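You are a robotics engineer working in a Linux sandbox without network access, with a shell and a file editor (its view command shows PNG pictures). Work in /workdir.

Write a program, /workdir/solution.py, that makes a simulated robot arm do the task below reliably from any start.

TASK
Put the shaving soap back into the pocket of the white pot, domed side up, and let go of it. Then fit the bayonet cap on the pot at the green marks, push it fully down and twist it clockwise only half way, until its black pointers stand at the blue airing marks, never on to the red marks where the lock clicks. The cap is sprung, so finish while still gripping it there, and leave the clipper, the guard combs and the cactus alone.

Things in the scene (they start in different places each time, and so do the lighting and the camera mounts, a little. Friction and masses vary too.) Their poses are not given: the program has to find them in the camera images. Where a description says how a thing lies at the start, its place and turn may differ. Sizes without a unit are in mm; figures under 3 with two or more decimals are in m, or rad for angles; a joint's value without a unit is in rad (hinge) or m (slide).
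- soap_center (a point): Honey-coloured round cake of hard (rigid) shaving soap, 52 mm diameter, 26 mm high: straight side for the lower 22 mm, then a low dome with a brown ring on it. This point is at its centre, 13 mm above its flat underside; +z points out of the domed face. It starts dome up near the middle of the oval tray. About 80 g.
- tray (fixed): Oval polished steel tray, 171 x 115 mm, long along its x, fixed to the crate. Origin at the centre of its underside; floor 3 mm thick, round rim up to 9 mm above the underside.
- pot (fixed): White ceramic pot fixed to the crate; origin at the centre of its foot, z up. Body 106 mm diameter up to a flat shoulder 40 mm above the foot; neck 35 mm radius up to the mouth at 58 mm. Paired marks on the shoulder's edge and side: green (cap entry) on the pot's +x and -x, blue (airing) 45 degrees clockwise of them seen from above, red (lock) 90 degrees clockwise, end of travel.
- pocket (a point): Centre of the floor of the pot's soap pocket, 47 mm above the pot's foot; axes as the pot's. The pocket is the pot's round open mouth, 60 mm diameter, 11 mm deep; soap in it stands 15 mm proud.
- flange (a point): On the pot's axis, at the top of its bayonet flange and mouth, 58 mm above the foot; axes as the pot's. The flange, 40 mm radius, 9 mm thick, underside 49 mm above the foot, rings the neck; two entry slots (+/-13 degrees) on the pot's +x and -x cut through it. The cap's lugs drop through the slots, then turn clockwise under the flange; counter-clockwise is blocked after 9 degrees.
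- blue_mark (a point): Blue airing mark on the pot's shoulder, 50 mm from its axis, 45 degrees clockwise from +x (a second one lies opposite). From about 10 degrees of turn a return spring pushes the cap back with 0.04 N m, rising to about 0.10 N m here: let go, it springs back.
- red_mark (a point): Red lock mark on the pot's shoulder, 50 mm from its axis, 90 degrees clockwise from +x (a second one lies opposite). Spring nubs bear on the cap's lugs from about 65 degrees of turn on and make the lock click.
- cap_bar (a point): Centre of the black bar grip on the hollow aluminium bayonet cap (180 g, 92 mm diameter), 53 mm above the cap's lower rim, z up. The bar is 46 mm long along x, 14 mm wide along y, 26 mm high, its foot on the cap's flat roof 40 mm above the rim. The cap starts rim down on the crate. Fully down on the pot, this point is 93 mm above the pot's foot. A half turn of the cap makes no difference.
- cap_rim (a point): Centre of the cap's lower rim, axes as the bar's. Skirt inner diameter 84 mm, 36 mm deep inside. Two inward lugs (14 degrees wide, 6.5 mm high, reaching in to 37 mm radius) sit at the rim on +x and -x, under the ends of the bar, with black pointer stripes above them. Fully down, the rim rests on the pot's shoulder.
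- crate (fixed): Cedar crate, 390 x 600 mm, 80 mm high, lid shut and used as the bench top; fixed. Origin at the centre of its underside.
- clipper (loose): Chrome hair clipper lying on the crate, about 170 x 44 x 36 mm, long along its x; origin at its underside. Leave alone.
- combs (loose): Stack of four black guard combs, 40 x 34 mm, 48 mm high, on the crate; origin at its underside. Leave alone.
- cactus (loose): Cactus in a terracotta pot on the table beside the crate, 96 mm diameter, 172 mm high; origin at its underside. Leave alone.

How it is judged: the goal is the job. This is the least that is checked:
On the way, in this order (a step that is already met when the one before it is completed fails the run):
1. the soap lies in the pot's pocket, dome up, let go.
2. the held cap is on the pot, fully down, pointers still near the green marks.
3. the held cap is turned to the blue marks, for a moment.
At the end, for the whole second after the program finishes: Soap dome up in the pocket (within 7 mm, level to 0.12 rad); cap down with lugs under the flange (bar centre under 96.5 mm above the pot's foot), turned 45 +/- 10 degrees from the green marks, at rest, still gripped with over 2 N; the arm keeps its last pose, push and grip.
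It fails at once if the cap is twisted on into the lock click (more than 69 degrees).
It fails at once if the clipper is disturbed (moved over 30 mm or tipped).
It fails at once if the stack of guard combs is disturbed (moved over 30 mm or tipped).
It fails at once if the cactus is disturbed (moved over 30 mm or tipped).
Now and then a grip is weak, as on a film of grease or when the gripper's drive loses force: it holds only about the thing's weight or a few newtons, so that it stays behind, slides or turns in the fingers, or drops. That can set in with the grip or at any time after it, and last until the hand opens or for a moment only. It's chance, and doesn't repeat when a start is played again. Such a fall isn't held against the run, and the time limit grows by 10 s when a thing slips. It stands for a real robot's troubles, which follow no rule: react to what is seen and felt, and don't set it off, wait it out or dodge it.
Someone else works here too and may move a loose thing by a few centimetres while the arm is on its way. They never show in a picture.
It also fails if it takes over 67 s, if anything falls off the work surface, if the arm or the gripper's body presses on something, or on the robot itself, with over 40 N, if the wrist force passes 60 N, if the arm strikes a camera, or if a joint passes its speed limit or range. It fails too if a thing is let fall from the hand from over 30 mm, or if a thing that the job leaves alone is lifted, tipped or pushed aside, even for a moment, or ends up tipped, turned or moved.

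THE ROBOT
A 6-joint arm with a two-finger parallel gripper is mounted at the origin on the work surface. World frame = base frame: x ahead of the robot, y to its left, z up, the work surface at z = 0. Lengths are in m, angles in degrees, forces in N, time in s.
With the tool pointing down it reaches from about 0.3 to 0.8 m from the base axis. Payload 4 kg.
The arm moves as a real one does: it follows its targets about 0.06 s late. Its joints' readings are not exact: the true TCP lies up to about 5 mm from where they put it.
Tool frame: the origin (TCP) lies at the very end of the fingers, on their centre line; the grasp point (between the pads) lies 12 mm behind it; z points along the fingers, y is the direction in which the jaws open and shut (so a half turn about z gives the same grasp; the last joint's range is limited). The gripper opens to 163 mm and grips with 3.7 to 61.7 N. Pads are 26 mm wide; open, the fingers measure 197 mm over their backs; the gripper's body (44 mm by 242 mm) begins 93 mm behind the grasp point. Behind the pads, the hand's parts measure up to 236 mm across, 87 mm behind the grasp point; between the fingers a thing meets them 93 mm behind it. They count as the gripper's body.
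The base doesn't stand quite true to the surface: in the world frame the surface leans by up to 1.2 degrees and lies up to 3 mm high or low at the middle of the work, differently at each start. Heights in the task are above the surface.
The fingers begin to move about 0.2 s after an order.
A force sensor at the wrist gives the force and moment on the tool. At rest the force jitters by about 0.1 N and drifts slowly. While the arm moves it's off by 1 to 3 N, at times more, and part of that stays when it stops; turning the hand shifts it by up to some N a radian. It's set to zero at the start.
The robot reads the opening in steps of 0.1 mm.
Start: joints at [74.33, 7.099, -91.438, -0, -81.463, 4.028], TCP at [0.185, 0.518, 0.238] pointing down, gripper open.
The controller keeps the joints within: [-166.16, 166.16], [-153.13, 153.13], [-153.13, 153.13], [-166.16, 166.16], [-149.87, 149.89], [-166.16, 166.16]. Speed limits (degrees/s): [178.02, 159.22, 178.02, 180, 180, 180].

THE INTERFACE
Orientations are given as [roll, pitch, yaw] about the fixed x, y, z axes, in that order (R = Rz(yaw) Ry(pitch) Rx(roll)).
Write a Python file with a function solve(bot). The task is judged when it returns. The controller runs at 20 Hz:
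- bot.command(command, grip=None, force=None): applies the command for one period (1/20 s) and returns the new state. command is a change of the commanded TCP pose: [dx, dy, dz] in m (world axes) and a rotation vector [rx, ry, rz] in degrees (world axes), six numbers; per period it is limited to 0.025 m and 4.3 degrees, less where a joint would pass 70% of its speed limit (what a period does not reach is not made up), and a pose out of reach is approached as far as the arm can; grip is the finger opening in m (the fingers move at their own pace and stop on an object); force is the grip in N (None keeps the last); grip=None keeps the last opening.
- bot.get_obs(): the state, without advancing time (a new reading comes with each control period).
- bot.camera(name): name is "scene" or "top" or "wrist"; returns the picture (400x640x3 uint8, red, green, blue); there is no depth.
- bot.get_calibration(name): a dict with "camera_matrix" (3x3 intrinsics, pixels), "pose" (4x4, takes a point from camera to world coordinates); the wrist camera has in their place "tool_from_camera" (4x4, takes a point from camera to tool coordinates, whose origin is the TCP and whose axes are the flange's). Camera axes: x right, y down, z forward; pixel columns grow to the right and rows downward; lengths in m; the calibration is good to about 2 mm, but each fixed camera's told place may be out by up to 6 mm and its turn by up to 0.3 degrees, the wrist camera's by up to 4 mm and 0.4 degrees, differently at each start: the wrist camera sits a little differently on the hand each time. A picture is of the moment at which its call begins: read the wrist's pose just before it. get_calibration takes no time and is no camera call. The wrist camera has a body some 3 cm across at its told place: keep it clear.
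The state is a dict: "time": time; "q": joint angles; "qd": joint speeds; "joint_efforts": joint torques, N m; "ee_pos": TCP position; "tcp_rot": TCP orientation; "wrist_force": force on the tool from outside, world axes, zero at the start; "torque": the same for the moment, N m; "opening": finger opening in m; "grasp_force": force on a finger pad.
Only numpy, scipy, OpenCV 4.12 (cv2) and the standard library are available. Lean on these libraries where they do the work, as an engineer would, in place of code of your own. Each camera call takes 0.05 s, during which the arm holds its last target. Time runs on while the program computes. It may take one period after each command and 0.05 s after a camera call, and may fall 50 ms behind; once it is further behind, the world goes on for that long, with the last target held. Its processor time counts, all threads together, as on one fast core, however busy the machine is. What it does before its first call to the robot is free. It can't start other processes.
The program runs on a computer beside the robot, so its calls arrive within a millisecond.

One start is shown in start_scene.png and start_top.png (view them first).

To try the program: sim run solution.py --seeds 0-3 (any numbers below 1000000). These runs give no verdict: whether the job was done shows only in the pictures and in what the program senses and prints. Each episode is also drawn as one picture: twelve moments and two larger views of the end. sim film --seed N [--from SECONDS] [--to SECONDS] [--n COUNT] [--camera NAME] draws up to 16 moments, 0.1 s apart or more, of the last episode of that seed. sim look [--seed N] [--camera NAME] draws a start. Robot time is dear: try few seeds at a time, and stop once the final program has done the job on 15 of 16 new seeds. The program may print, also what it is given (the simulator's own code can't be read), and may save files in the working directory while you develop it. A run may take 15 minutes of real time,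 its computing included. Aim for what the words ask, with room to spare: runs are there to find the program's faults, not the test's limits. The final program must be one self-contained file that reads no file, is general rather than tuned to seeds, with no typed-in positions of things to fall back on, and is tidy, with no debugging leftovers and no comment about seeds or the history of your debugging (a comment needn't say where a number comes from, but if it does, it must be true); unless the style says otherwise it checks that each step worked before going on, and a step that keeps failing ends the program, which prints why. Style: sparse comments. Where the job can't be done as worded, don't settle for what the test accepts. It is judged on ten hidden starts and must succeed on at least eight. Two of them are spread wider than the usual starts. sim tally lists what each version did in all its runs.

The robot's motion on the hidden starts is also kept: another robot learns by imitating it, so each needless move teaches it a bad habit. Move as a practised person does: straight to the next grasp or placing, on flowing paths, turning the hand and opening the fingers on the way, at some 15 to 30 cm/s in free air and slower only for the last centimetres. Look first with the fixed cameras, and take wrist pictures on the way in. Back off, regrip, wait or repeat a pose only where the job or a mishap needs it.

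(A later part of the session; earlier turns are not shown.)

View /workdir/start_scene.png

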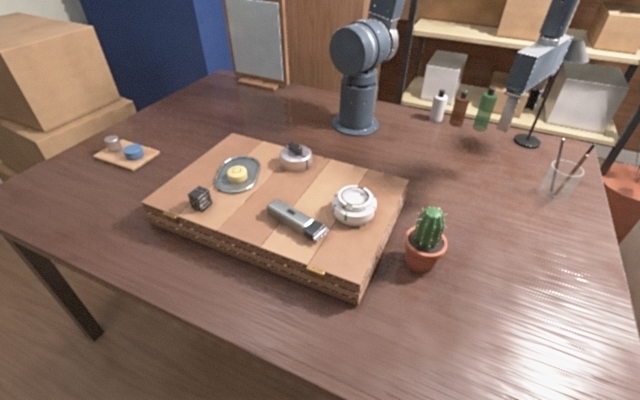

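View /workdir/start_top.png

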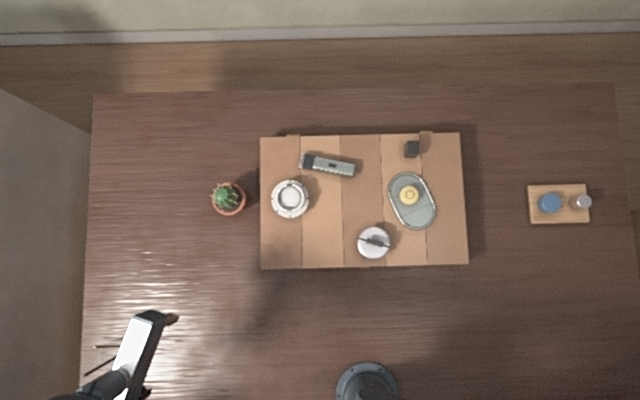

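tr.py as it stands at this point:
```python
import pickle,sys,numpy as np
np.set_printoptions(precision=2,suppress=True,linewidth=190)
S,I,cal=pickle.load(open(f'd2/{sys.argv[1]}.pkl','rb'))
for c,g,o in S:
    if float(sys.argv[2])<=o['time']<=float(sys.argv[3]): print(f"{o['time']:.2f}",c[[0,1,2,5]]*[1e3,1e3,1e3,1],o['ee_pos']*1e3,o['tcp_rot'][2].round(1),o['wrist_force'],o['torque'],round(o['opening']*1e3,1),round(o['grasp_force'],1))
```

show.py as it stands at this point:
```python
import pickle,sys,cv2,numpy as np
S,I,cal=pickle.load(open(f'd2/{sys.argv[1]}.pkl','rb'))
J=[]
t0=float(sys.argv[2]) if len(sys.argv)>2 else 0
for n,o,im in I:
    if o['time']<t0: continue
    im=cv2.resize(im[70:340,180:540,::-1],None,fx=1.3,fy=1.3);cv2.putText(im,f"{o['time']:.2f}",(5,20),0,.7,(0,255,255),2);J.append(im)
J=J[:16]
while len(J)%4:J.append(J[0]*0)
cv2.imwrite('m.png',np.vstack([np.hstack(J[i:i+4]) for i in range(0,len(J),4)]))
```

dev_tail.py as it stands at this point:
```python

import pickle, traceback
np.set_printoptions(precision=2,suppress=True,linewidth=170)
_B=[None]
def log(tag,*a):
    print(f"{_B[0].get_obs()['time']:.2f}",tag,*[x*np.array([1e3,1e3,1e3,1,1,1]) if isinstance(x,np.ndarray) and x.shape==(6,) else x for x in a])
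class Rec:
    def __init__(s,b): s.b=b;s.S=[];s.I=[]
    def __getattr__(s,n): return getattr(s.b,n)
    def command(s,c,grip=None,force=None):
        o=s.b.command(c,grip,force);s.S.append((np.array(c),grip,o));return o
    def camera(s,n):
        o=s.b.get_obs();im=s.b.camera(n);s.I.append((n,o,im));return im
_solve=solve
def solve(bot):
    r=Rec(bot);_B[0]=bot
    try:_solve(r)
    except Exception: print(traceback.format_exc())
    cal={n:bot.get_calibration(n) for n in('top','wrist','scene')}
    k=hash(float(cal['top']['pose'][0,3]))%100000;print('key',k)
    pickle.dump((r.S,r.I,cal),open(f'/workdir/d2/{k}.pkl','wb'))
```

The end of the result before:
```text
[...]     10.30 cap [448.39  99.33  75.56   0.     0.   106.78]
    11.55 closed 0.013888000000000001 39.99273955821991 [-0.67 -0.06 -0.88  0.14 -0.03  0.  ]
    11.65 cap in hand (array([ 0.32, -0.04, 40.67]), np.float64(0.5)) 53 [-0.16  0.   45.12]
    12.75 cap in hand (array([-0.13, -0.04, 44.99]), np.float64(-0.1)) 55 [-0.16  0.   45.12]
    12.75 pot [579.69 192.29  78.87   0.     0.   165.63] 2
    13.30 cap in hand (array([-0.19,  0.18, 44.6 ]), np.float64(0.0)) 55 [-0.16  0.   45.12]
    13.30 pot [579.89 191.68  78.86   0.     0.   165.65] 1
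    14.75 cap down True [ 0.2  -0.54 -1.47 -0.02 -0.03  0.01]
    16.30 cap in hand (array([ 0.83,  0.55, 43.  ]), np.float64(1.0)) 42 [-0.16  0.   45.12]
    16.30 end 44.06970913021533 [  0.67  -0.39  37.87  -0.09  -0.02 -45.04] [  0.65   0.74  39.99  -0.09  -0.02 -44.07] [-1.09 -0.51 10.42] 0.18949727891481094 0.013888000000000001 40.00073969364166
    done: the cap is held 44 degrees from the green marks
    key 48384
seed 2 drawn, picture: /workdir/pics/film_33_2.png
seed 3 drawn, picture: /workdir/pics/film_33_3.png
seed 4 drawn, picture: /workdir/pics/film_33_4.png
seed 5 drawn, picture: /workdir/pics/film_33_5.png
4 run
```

```bash
cd /workdir; python3 - <<'E'
s=open('dev_tail.py').read()
s=s.replace("""    except Exception: print(traceback.format_exc())
    cal={n:bot.get_calibration(n) for n in('top','wrist','scene')}
    k=hash(float(cal['top']['pose'][0,3]))%100000;print('key',k)
    pickle.dump((r.S,r.I,cal),open(f'/workdir/d2/{k}.pkl','wb'))
""","""    except Exception: print(traceback.format_exc())
    finally: pickle.dump((r.S,r.I,cal),open(f'/workdir/d2/{k}.pkl','wb'))
""").replace("    try:_solve","""    cal={n:bot.get_calibration(n) for n in('top','wrist','scene')}
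    k=hash(float(cal['top']['pose'][0,3]))%100000;print('key',k)
    try:_solve""")
open('dev_tail.py','w').write(s)
E
python3 tr.py 8704 4.0 5.7 | cut -c1-130;python3 tr.py 8704 13.2 15.2;python3 tr.py 8704 29.3 32; python3 show.py 8704 14; cp d2/8704.pkl keep_8704.pkl
cat vis.py mot.py dev_tail.py > dev.py; sim run dev.py --seeds 3 | tail -22; python3 tr.py 79904 6.9 8
```

View /workdir/m.png

```text
4.00 [0. 0. 0. 0.] [683.24 199.13  95.35] 14.1 [ 0.03  1.16 -0.21] [ 0.05 -0.   -0.01] 58.7 0.0
4.05 [0. 0. 0. 0.] [683.46 199.23  95.58] 14.1 [ 0.16  1.11 -1.06] [ 0.02 -0.   -0.01] 51.3 25.1
4.10 [0. 0. 0. 0.] [683.61 199.42  95.77] 14.1 [ 0.    1.5  -1.01] [ 0.05 -0.01 -0.01] 51.2 25.0
4.15 [0.   0.   0.19 0.  ] [683.67 199.56  95.88] 14.1 [-0.15  1.18 -0.76] [ 0.04  0.   -0.01] 51.2 25.0
4.20 [0.   0.   1.28 0.  ] [683.77 199.68  95.99] 14.1 [-0.02  1.3  -0.93] [ 0.04  0.01 -0.01] 51.2 25.0
4.25 [0.   0.   3.26 0.  ] [684.06 199.81  96.4 ] 14.1 [ 0.33  1.36 -1.78] [ 0.06 -0.02 -0.01] 51.2 25.0
4.30 [0.   0.   5.75 0.  ] [683.63 199.67  98.03] 14.2 [ 0.56  1.18 -3.69] [ 0.05 -0.02 -0.01] 51.2 25.0
4.35 [0.   0.   8.28 0.  ] [682.69 199.34 102.21] 14.2 [-0.44  1.29 -3.5 ] [ 0.04  0.02 -0.01] 51.2 25.0
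4.40 [ 0.    0.   10.37  0.  ] [682.25 199.19 109.71] 14.2 [-0.53  0.94 -2.22] [ 0.05  0.03 -0.01] 51.2 25.0
4.45 [ 0.    0.   11.62  0.  ] [682.5  199.27 120.41] 14.2 [-0.42  0.09 -2.07] [ 0.05  0.01 -0.01] 51.2 25.0
4.50 [-0.   -0.   11.81 -0.  ] [683.17 199.51 133.15] 14.2 [-0.06  1.45 -1.6 ] [ 0.05 -0.   -0.01] 51.2 25.0
4.55 [-0.1  -0.22 10.88 -0.02] [683.97 199.79 146.59] 14.2 [-0.    2.82 -2.68] [ 0.05 -0.   -0.01] 51.2 25.0
4.60 [-0.59 -1.23  9.02 -0.13] [684.71 200.05 159.33] 14.2 [ 0.2   1.46 -1.05] [ 0.04 -0.02 -0.01] 51.3 14.0
4.65 [-1.42 -2.97  6.58 -0.32] [685.   200.15 170.06] 14.1 [2.22 1.4  0.27] [ 0.07 -0.04 -0.01] 51.7 6.0
4.70 [-2.48 -5.2   4.03 -0.55] [684.22 199.22 177.72] 14.0 [0.68 2.28 0.48] [ 0.14  0.02 -0.01] 51.6 5.4
4.75 [-3.61 -7.55  1.84 -0.81] [682.81 195.73 182.79] 13.5 [1.99 1.95 1.72] [ 0.19 -0.06 -0.01] 50.6 25.0
4.80 [-4.63 -9.69  0.43 -1.03] [679.21 188.73 184.93] 12.8 [1.69 1.9  2.32] [ 0.16 -0.06 -0.01] 50.5 25.0
4.85 [ -5.39 -11.28   0.01  -1.2 ] [673.72 178.95 184.82] 11.8 [1.93 3.43 2.08] [ 0.12 -0.02 -0.01] 50.5 25.0
4.90 [ -5.77 -12.07   0.    -1.29] [667.66 167.43 183.77] 10.6 [ 1.47  2.57 -0.95] [ 0.09 -0.04 -0.02] 50.5 25.0
4.95 [ -5.82 -12.18   0.    -1.3 ] [660.96 154.83 182.92] 9.3 [-1.42  2.69 -1.19] [ 0.05  0.   -0.01] 50.5 25.0
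5.00 [ -5.82 -12.18   0.    -1.3 ] [654.35 141.99 182.77] 8.0 [-0.14  2.42 -0.67] [ 0.05  0.01 -0.02] 50.5 25.0
5.05 [ -5.82 -12.18   0.    -1.3 ] [648.25 129.4  183.16] 6.7 [ 0.59  3.72 -2.46] [ 0.05  0.02 -0.02] 50.5 25.0
5.10 [ -5.82 -12.18   0.    -1.3 ] [642.57 117.05 183.71] 5.3 [ 0.89  3.48 -1.84] [ 0.06  0.01 -0.02] 50.5 25.0
5.15 [ -5.82 -12.18   0.    -1.3 ] [637.02 104.84 184.15] 4.0 [ 0.15  4.32 -0.96] [ 0.06 -0.   -0.01] 50.5 25.0
5.20 [ -5.82 -12.18   0.    -1.3 ] [631.4   92.67 184.33] 2.7 [-0.1   1.59 -2.55] [ 0.05 -0.01 -0.01] 50.5 25.0
5.25 [ -5.82 -12.18   0.    -1.3 ] [625.69  80.48 184.32] 1.4 [ 2.2   1.6  -2.19] [ 0.06 -0.   -0.02] 50.5 25.0
5.30 [ -5.82 -12.18   0.    -1.3 ] [619.9   68.29 184.21] 0.1 [ 0.02  2.72 -0.62] [ 0.06  0.   -0.02] 50.5 25.0
5.35 [ -5.82 -12.18   0.    -1.3 ] [614.08  56.09 184.11] -1.2 [-1.8   1.38 -1.68] [ 0.05  0.   -0.02] 50.5 25.0
5.40 [ -5.82 -12.18   0.    -1.3 ] [608.28  43.89 184.05] -2.5 [-0.67  1.4  -1.61] [ 0.08 -0.   -0.02] 50.5 25.0
5.45 [ -5.82 -12.18   0.    -1.3 ] [602.51  31.7  184.04] -3.8 [-0.9   1.1  -2.63] [ 0.05 -0.   -0.01] 50.5 25.0
5.50 [ -5.82 -12.18   0.    -1.3 ] [596.75  19.51 184.05] -5.1 [ 0.41  2.07 -1.64] [ 0.06  0.   -0.01] 50.5 25.0
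5.55 [ -5.82 -12.18   0.    -1.3 ] [590.98   7.32 184.06] -6.3 [ 0.56  2.3  -1.78] [ 0.07  0.   -0.02] 50.5 25.0
5.60 [ -8.1  -16.93   0.    -1.81] [585.13  -5.28 184.07] -7.7 [ 2.2   3.96 -0.47] [ 0.18 -0.05 -0.01] 50.5 25.0
5.70 [ -5.37 -11.23   0.04  -1.2 ] [574.2  -26.89 184.26] -10.0 [0.39 1.09 0.92] [ 0.06  0.07 -0.03] 50.5 25.0
13.20 [ 0.02  0.02 -0.5   0.  ] [558.43 -63.31 169.89] -28.2 [ 0.93  2.55 -1.34] [ 0.08 -0.01 -0.03] 13.8 40.0
13.25 [ 0.01  0.02 -0.5   0.  ] [558.54 -63.31 169.5 ] -28.2 [ 0.72  2.58 -1.26] [ 0.07 -0.01 -0.02] 13.8 40.0
13.30 [-0.    0.02 -0.5   0.  ] [558.72 -63.31 169.26] -28.2 [1.04 3.37 6.14] [ 0.24  0.21 -0.04] 13.8 40.0
13.35 [0.   0.   0.58 0.  ] [558.78 -63.32 169.22] -28.2 [0.39 3.37 7.04] [ 0.28  0.42 -0.05] 13.8 40.0
13.40 [ 0.    0.    0.   -0.04] [558.79 -63.32 169.23] -28.2 [0.4  3.35 7.1 ] [ 0.29  0.41 -0.06] 13.8 40.0
13.45 [ 0.    0.    0.   -0.24] [558.78 -63.32 169.22] -28.2 [0.66 3.17 7.25] [ 0.22  0.4  -0.03] 13.8 40.0
13.50 [ 0.    0.    0.   -0.62] [558.78 -63.34 169.22] -28.5 [0.28 1.16 6.84] [-0.19  0.36  0.05] 13.8 40.0
13.55 [ 0.01  0.01 -0.   -1.11] [558.79 -63.34 169.23] -29.1 [0.81 0.92 6.97] [-0.2   0.33  0.05] 13.8 40.0
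13.60 [ 0.01  0.01 -0.   -1.64] [558.79 -63.34 169.23] -30.2 [0.37 1.18 6.63] [-0.22  0.32  0.04] 13.8 40.0
13.65 [ 0.01  0.01 -0.01 -2.13] [558.8  -63.34 169.24] -31.7 [0.32 1.4  6.44] [-0.23  0.31  0.04] 13.8 40.0
13.70 [ 0.02  0.01 -0.01 -2.51] [558.8  -63.34 169.23] -33.8 [0.62 1.97 6.81] [-0.26  0.27  0.04] 13.8 40.0
13.75 [ 0.02  0.02 -0.   -2.71] [558.8  -63.35 169.24] -36.2 [0.69 0.17 6.77] [-0.3   0.23  0.03] 13.8 40.0
13.80 [ 0.02  0.02 -0.   -2.75] [558.84 -63.34 169.26] -38.8 [2.32 1.12 7.76] [-0.16 -0.02  0.1 ] 13.8 40.0
13.85 [ 0.02  0.02  0.02 -2.75] [558.84 -63.34 169.27] -41.6 [2.79 1.64 8.13] [-0.16 -0.05  0.1 ] 13.8 40.0
13.90 [ 0.02  0.02  0.02 -2.75] [558.86 -63.34 169.28] -44.3 [3.13 2.63 8.21] [-0.18 -0.11  0.11] 13.8 40.0
13.95 [ 0.02  0.02  0.02 -2.75] [558.87 -63.34 169.3 ] -47.1 [3.02 1.94 8.65] [-0.2  -0.16  0.13] 13.8 40.0
14.00 [ 0.02  0.02  0.03 -2.75] [558.88 -63.35 169.3 ] -49.8 [ 3.17  2.85 10.11] [-0.23 -0.21  0.13] 13.8 40.1
14.05 [ 0.02  0.02  0.06 -2.75] [558.89 -63.35 169.32] -52.6 [ 3.69  2.89 10.02] [-0.26 -0.25  0.14] 13.9 40.1
14.10 [ 0.02  0.02  0.06 -2.75] [558.9  -63.35 169.33] -55.3 [4.86 3.32 9.9 ] [-0.29 -0.29  0.15] 13.9 40.1
14.15 [ 0.02  0.02  0.06 -2.75] [558.91 -63.35 169.34] -58.1 [ 5.11  3.   11.15] [-0.32 -0.33  0.16] 13.9 40.1
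14.20 [ 0.02  0.02  0.08 -2.74] [558.92 -63.35 169.35] -60.8 [ 4.41  1.15 11.77] [-0.34 -0.36  0.16] 13.9 40.1
14.25 [ 0.02  0.01  0.1  -2.61] [558.93 -63.35 169.35] -63.5 [ 5.2   1.09 11.49] [-0.39 -0.39  0.17] 13.9 40.1
14.30 [ 0.02  0.01  0.09 -2.29] [558.94 -63.35 169.37] -66.1 [ 4.31  1.75 11.42] [-0.42 -0.42  0.17] 13.9 40.1
14.35 [ 0.01  0.01  0.09 -1.83] [558.95 -63.36 169.38] -68.4 [ 4.64  1.51 12.63] [-0.44 -0.45  0.17] 13.9 40.1
14.40 [ 0.01  0.01  0.11 -1.3 ] [558.95 -63.36 169.38] -70.2 [ 6.33  0.45 13.15] [-0.47 -0.46  0.18] 13.9 40.1
14.45 [ 0.01  0.    0.12 -0.79] [558.96 -63.36 169.38] -71.6 [ 5.79  0.22 14.1 ] [-0.5  -0.47  0.19] 13.9 40.1
14.50 [ 0.    0.    0.14 -0.36] [558.98 -63.36 169.4 ] -72.4 [ 5.    0.51 13.29] [-0.54 -0.38  0.18] 13.9 40.1
14.55 [ 0.    0.    0.13 -0.09] [559.01 -63.36 169.44] -72.9 [ 4.97  1.08 11.74] [-0.55 -0.38  0.18] 13.9 40.1
14.60 [ 0.    0.    0.09 -0.  ] [559.02 -63.37 169.45] -73.1 [ 4.87  0.66 11.37] [-0.55 -0.38  0.19] 13.9 40.1
14.65 [0.   0.   0.09 0.  ] [559.03 -63.36 169.45] -73.1 [ 4.79  0.83 11.14] [-0.56 -0.36  0.17] 13.9 40.1
14.70 [0.   0.   0.08 0.  ] [559.03 -63.36 169.46] -73.1 [ 4.7   0.68 10.71] [-0.58 -0.34  0.18] 13.9 40.1
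14.75 [0.   0.   0.07 0.  ] [558.88 -63.32 169.26] -73.2 [2.63 2.34 0.03] [ 0.1  -0.15  0.07] 13.9 13.9
14.80 [0. 0. 0. 0.] [558.88 -63.32 169.21] -73.2 [3.46 2.39 1.25] [ 0.14 -0.31  0.08] 14.0 11.1
14.90 [0. 0. 0. 0.] [558.73 -63.31 169.13] -73.2 [4.9  2.78 0.82] [ 0.19 -0.68  0.08] 14.0 10.8
14.95 [0. 0. 0. 0.] [558.64 -63.31 169.11] -73.2 [5.11 2.73 0.82] [ 0.2  -0.78  0.08] 14.0 10.8
15.00 [0. 0. 0. 0.] [558.55 -63.31 169.18] -73.2 [ 4.93  2.29 -0.49] [ 0.15 -0.75  0.08] 14.0 10.8
15.05 [0. 0. 0. 0.] [558.48 -63.3  169.31] -73.2 [ 4.84  2.32 -0.99] [ 0.21 -0.74  0.07] 14.0 10.8
15.10 [0. 0. 0. 0.] [558.17 -63.28 169.44] -73.2 [ 2.4   3.   -0.55] [ 0.25 -0.19  0.02] 18.2 1.3
15.15 [0. 0. 0. 0.] [557.89 -63.27 169.48] -73.2 [ 2.01  3.25 -0.8 ] [ 0.33 -0.09  0.02] 26.2 1.0
15.20 [0.   0.   0.14 0.  ] [557.92 -63.28 169.54] -73.3 [ 1.97  2.47 -0.16] [ 0.19 -0.04 -0.02] 35.3 0.2
29.31 [0. 0. 0. 0.] [558.69 -63.7  165.84] -32.3 [0.65 2.13 0.1 ] [ 0.08 -0.02 -0.03] 19.1 0.0
29.36 [0. 0. 0. 0.] [558.74 -63.83 165.93] -32.3 [0.56 3.16 2.79] [ 0.14  0.09 -0.05] 13.9 40.0
29.41 [0. 0. 0. 0.] [558.73 -63.85 165.91] -32.3 [0.89 2.75 3.  ] [ 0.08  0.04 -0.03] 13.9 40.0
29.46 [ 0.    0.   -0.12  0.  ] [558.73 -63.86 165.92] -32.3 [0.99 2.8  2.91] [ 0.08  0.04 -0.03] 13.9 40.0
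29.51 [ 0.    0.   -0.12  0.  ] [558.73 -63.86 165.91] -32.3 [0.71 2.93 2.92] [ 0.08  0.05 -0.03] 13.9 40.0
29.56 [ 0.    0.   -0.12  0.  ] [558.74 -63.86 165.93] -32.3 [0.16 2.3  1.79] [-0.01  0.17 -0.04] 13.9 40.0
29.61 [ 0.    0.   -0.14  0.  ] [558.75 -63.86 165.93] -32.3 [-0.09  2.32  1.58] [-0.03  0.21 -0.05] 13.9 40.0
29.66 [ 0.    0.   -0.15  0.  ] [558.9  -63.87 165.93] -32.3 [0.1  2.26 1.31] [-0.03  0.23 -0.05] 13.9 40.0
29.71 [ 0.    0.   -0.15  0.  ] [559.04 -63.88 165.93] -32.3 [0.22 2.15 1.83] [-0.03  0.25 -0.05] 13.9 40.0
29.76 [ 0.    0.   -0.14  0.  ] [559.14 -63.88 165.94] -32.3 [-0.27  1.87  1.95] [-0.04  0.27 -0.05] 13.9 40.0
29.81 [ 0.    0.   -0.14  0.  ] [559.25 -63.89 165.94] -32.3 [-0.12  2.12  1.9 ] [-0.03  0.29 -0.05] 13.9 40.0
29.86 [ 0.    0.   -0.14  0.  ] [559.35 -63.89 165.94] -32.3 [-0.15  2.16  2.37] [-0.03  0.3  -0.04] 13.9 40.0
29.91 [ 0.    0.   -0.13  0.  ] [559.46 -63.9  165.95] -32.3 [-0.1   2.    2.38] [-0.04  0.33 -0.05] 13.9 40.0
29.96 [ 0.    0.   -0.13  0.  ] [559.55 -63.9  165.95] -32.3 [-0.02  2.17  2.65] [-0.04  0.34 -0.05] 13.9 40.0
30.01 [ 0.    0.   -0.13  0.  ] [559.64 -63.9  165.95] -32.3 [-0.23  1.98  3.05] [-0.03  0.36 -0.05] 13.9 40.0
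30.06 [ 0.    0.   -0.12  0.  ] [559.74 -63.91 165.95] -32.3 [-0.15  2.07  2.79] [-0.04  0.38 -0.04] 13.9 40.0
30.11 [ 0.    0.   -0.12  0.  ] [559.82 -63.91 165.95] -32.3 [-0.34  2.17  3.08] [-0.04  0.39 -0.05] 13.9 40.0
30.16 [ 0.    0.   -0.12  0.  ] [559.91 -63.92 165.96] -32.3 [-0.25  2.18  3.38] [-0.03  0.41 -0.05] 13.9 40.0
30.21 [ 0.    0.   -0.11  0.  ] [559.99 -63.92 165.95] -32.3 [-0.23  2.28  3.23] [-0.03  0.43 -0.05] 13.9 40.0
30.26 [ 0.    0.   -0.12  0.  ] [560.07 -63.92 165.96] -32.3 [-0.13  2.45  3.39] [-0.04  0.44 -0.05] 13.9 40.0
30.31 [ 0.    0.   -0.11  0.  ] [560.14 -63.93 165.95] -32.3 [-0.39  2.17  3.5 ] [-0.04  0.45 -0.05] 13.9 40.0
30.36 [ 0.    0.   -0.11  0.  ] [560.21 -63.93 165.94] -32.3 [-0.39  2.95  4.38] [ 0.01  0.5  -0.06] 13.9 40.0
30.41 [ 0.    0.   -0.09  0.  ] [560.28 -63.93 165.89] -32.3 [-0.24  3.66  6.58] [ 0.17  0.53 -0.07] 13.9 40.0
30.46 [ 0.    0.   -0.05  0.  ] [560.33 -63.91 165.84] -32.3 [-0.22  4.34  9.23] [ 0.31  0.58 -0.09] 13.9 40.0
30.51 [ 0.    0.    0.   -0.04] [560.34 -63.92 165.83] -32.3 [-0.36  4.55  9.49] [ 0.33  0.59 -0.09] 13.9 40.0
30.56 [ 0.    0.    0.01 -0.24] [560.34 -63.92 165.85] -32.3 [-0.26  4.41  9.38] [ 0.32  0.59 -0.07] 13.9 40.0
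30.61 [ 0.    0.    0.01 -0.62] [560.38 -63.94 165.83] -32.5 [0.09 2.47 9.13] [-0.11  0.53  0.06] 13.9 40.0
30.66 [ 0.01  0.01  0.   -1.11] [560.4  -63.95 165.84] -33.2 [0.18 2.87 8.75] [-0.1   0.52  0.08] 13.9 40.0
30.71 [ 0.01  0.01 -0.01 -1.64] [560.4  -63.94 165.84] -34.2 [-0.35  2.17  9.43] [-0.13  0.57  0.08] 13.9 40.0
30.76 [ 0.01  0.01  0.01 -2.13] [560.39 -63.94 165.83] -35.8 [-0.85  2.22 10.12] [-0.07  0.69  0.09] 13.9 40.1
30.81 [ 0.02  0.01  0.02 -2.51] [560.38 -63.94 165.83] -37.9 [-1.44  2.45 11.47] [-0.03  0.85  0.1 ] 13.9 40.1
30.86 [ 0.02  0.01  0.05 -2.71] [560.39 -63.94 165.84] -40.3 [-1.35  3.67 10.57] [-0.09  0.8   0.11] 13.9 40.1
30.91 [ 0.02  0.01  0.03 -2.75] [560.38 -63.94 165.83] -42.9 [-1.19  2.75  9.95] [-0.17  0.77  0.12] 13.9 40.1
30.96 [ 0.02  0.01  0.02 -2.75] [560.4  -63.94 165.84] -45.6 [0.19 3.01 9.45] [-0.24  0.75  0.13] 13.9 40.1
31.01 [ 0.02  0.01  0.01 -2.75] [560.4  -63.95 165.84] -48.4 [-0.55  2.59  9.45] [-0.31  0.72  0.13] 13.9 40.1
31.06 [ 0.02  0.01  0.01 -2.75] [560.41 -63.96 165.86] -51.1 [-0.02  3.11 10.66] [-0.39  0.7   0.14] 13.9 40.2
31.11 [ 0.02  0.01  0.03 -2.75] [560.42 -63.99 165.85] -53.9 [-0.04  2.92 11.7 ] [-0.32  0.73  0.15] 13.9 40.2
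31.16 [ 0.02  0.01  0.05 -2.75] [560.42 -64.02 165.83] -56.6 [ 0.8   3.56 14.54] [-0.27  0.78  0.16] 13.9 40.2
31.21 [ 0.02  0.01  0.11 -2.75] [560.42 -64.05 165.83] -59.4 [-0.14  2.46 14.4 ] [-0.27  0.8   0.16] 13.9 40.2
31.26 [ 0.02  0.01  0.11 -2.7 ] [560.42 -64.08 165.84] -62.1 [-0.2   2.36 14.71] [-0.29  0.82  0.17] 13.9 40.3
31.31 [ 0.02  0.01  0.11 -2.47] [560.42 -64.11 165.84] -64.8 [-0.33  1.67 15.06] [-0.32  0.84  0.18] 13.9 40.3
31.36 [ 0.01  0.01  0.12 -2.07] [560.42 -64.13 165.85] -67.2 [-0.4   2.27 13.93] [-0.34  0.86  0.18] 13.9 40.3
31.41 [ 0.01  0.01  0.1  -1.56] [560.44 -64.16 165.87] -69.3 [-0.43  2.08 12.99] [-0.39  0.9   0.18] 13.9 40.3
31.46 [ 0.01  0.01  0.08 -1.03] [560.5  -64.18 165.93] -70.9 [-0.76  2.35 12.09] [-0.43  0.88  0.18] 13.9 40.2
31.51 [ 0.    0.    0.06 -0.55] [560.53 -64.2  165.96] -72.0 [-0.77  1.93 12.28] [-0.44  0.88  0.19] 13.9 40.2
31.56 [ 0.    0.    0.07 -0.2 ] [560.53 -64.21 165.96] -72.6 [-0.82  1.76 11.77] [-0.45  0.91  0.19] 13.9 40.2
31.61 [ 0.    0.    0.06 -0.02] [560.53 -64.2  165.97] -72.9 [-0.53  1.83 11.61] [-0.45  0.94  0.19] 13.9 40.2
31.66 [0.   0.   0.05 0.  ] [560.53 -64.2  165.96] -73.0 [-0.98  1.82 11.78] [-0.44  0.96  0.19] 13.9 40.2
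31.71 [0.   0.   0.06 0.  ] [560.53 -64.21 165.97] -73.0 [-0.75  1.98 11.52] [-0.45  0.97  0.19] 13.9 40.2
31.76 [0.   0.   0.05 0.  ] [560.53 -64.21 165.96] -73.0 [-0.7   1.81 11.14] [-0.46  1.    0.19] 13.9 40.2
31.81 [0.   0.   0.04 0.  ] [560.54 -64.2  165.97] -73.0 [-0.94  1.77 11.13] [-0.47  1.02  0.19] 13.9 40.2
31.86 [0. 0. 0. 0.] [560.53 -64.2  165.97] -73.0 [-0.56  1.45 10.99] [-0.48  0.97  0.2 ] 13.9 40.2
seed 3: stopped at 7.81 s: the force at the wrist passed 60 N (7.81 s)
  peaks (forces smoothed over 0.04 s; joint_speed as a share of its limit): {'wrist_N': 60.15, 'joint_speed': 0.24}; upsets: ['cap was moved 25 mm at 1.7 s']
  printed:
    key 79904
    2.65 soap [505.31 -61.09  74.61   0.     0.     0.  ]
    3.20 soap [505.46 -61.51  75.23   0.     0.     0.  ]
    4.40 closed 0.051336 24.997664988040924 [-0.92  0.44 -0.47  0.15 -0.06  0.02]
    5.45 soap in hand [-0.03 -0.33 12.37] [ 0.    0.   12.53]
    5.45 pot [ 512. -202.   80.    0.    0.  146.] 0
    6.00 soap in hand [-0.06 -0.22 12.82] [-0.03 -0.33 12.37]
    6.00 pot [ 491.61 -214.12   72.73    0.      0.      6.06] 4
    6.25 soap in hand [-0.08 -0.17 12.8 ] [-0.06 -0.22 12.82]
    6.25 pot [ 491.59 -214.14   72.66    0.      0.      6.02] 4
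    7.50 soap down True [ 0.19  0.51 -1.85 -0.   -0.1   0.1 ]
seed 3 drawn, picture: /workdir/pics/film_34_3.png
1 run
6.90 [ 0.07 -0.08 -0.9   0.  ] [ 491.24 -213.31  136.05] 80.6 [-0.04 -0.01 -1.81] [ 0.01  0.   -0.  ] 51.3 25.0
6.95 [ 0.05 -0.08 -0.57  0.  ] [ 491.56 -213.43  135.31] 80.6 [-0.33  0.25 -1.49] [0. 0. 0.] 51.3 25.0
7.00 [ 0.02 -0.07 -0.5   0.  ] [ 491.86 -213.54  134.96] 80.6 [ 0.14 -0.21 -1.03] [-0.  0. -0.] 51.3 25.0
7.05 [-0.01 -0.06 -0.5   0.  ] [ 492.13 -213.63  134.79] 80.6 [ 0.02 -0.04 -0.79] [0. 0. 0.] 51.3 25.0
7.10 [-0.04 -0.05 -0.5   0.  ] [ 492.39 -213.72  134.64] 80.6 [ 0.04 -0.01 -0.8 ] [-0.   -0.01  0.  ] 51.3 25.0
7.15 [-0.06 -0.04 -0.5   0.  ] [ 492.5  -213.76  134.33] 80.6 [ 0.35 -0.12 -1.34] [-0.   -0.01  0.  ] 51.3 25.0
7.20 [-0.07 -0.03 -0.5   0.  ] [ 492.43 -213.74  133.84] 80.6 [-0.1  -0.15 -0.95] [ 0. -0.  0.] 51.3 25.0
7.25 [-0.07 -0.04 -0.5   0.  ] [ 492.27 -213.68  133.22] 80.6 [ 0.26 -0.09 -1.1 ] [-0. -0. -0.] 51.3 25.0
7.30 [-0.05 -0.04 -0.5   0.  ] [ 492.1  -213.62  132.58] 80.6 [-0.09 -0.13 -1.24] [0.01 0.   0.  ] 51.3 25.0
7.35 [-0.03 -0.05 -0.5   0.  ] [ 491.99 -213.58  131.97] 80.6 [-0.48 -0.07 -1.06] [ 0.01  0.   -0.  ] 51.3 25.0
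7.40 [-0.02 -0.05 -0.5   0.  ] [ 491.93 -213.56  131.4 ] 80.7 [-0.34 -0.06 -1.34] [ 0. -0.  0.] 51.3 25.0
7.45 [-0.02 -0.05 -0.5   0.  ] [ 491.93 -213.56  130.87] 80.7 [-0.28  0.13 -0.9 ] [0.01 0.   0.  ] 51.3 25.0
7.50 [-0.02 -0.05 -0.5   0.  ] [ 491.97 -213.58  130.61] 80.7 [-3.48  1.61 11.8 ] [0.23 0.26 0.02] 51.3 33.4
7.55 [0.  0.  0.6 0. ] [ 491.96 -213.61  130.6 ] 80.7 [-3.63  3.44 13.24] [0.6  0.22 0.09] 51.2 34.3
7.60 [0. 0. 0. 0.] [ 491.97 -213.61  130.61] 80.7 [-3.72  3.54 13.73] [0.64 0.2  0.1 ] 51.2 34.4
7.65 [0. 0. 0. 0.] [ 491.96 -213.61  130.6 ] 80.7 [-3.59  3.46 13.69] [0.64 0.2  0.1 ] 51.2 34.4
7.70 [0. 0. 0. 0.] [ 491.97 -213.62  130.61] 80.7 [-3.72  3.52 13.64] [0.64 0.2  0.1 ] 51.2 34.4
7.75 [0. 0. 0. 0.] [ 490.14 -213.22  130.67] 80.7 [-31.05   3.57  35.99] [ 0.25  4.91 -0.25] 55.3 18.2
7.80 [0. 0. 0. 0.] [ 487.12 -212.71  130.94] 80.6 [-39.91   8.29  55.  ] [ 1.46  6.23 -0.1 ] 61.6 27.4
```

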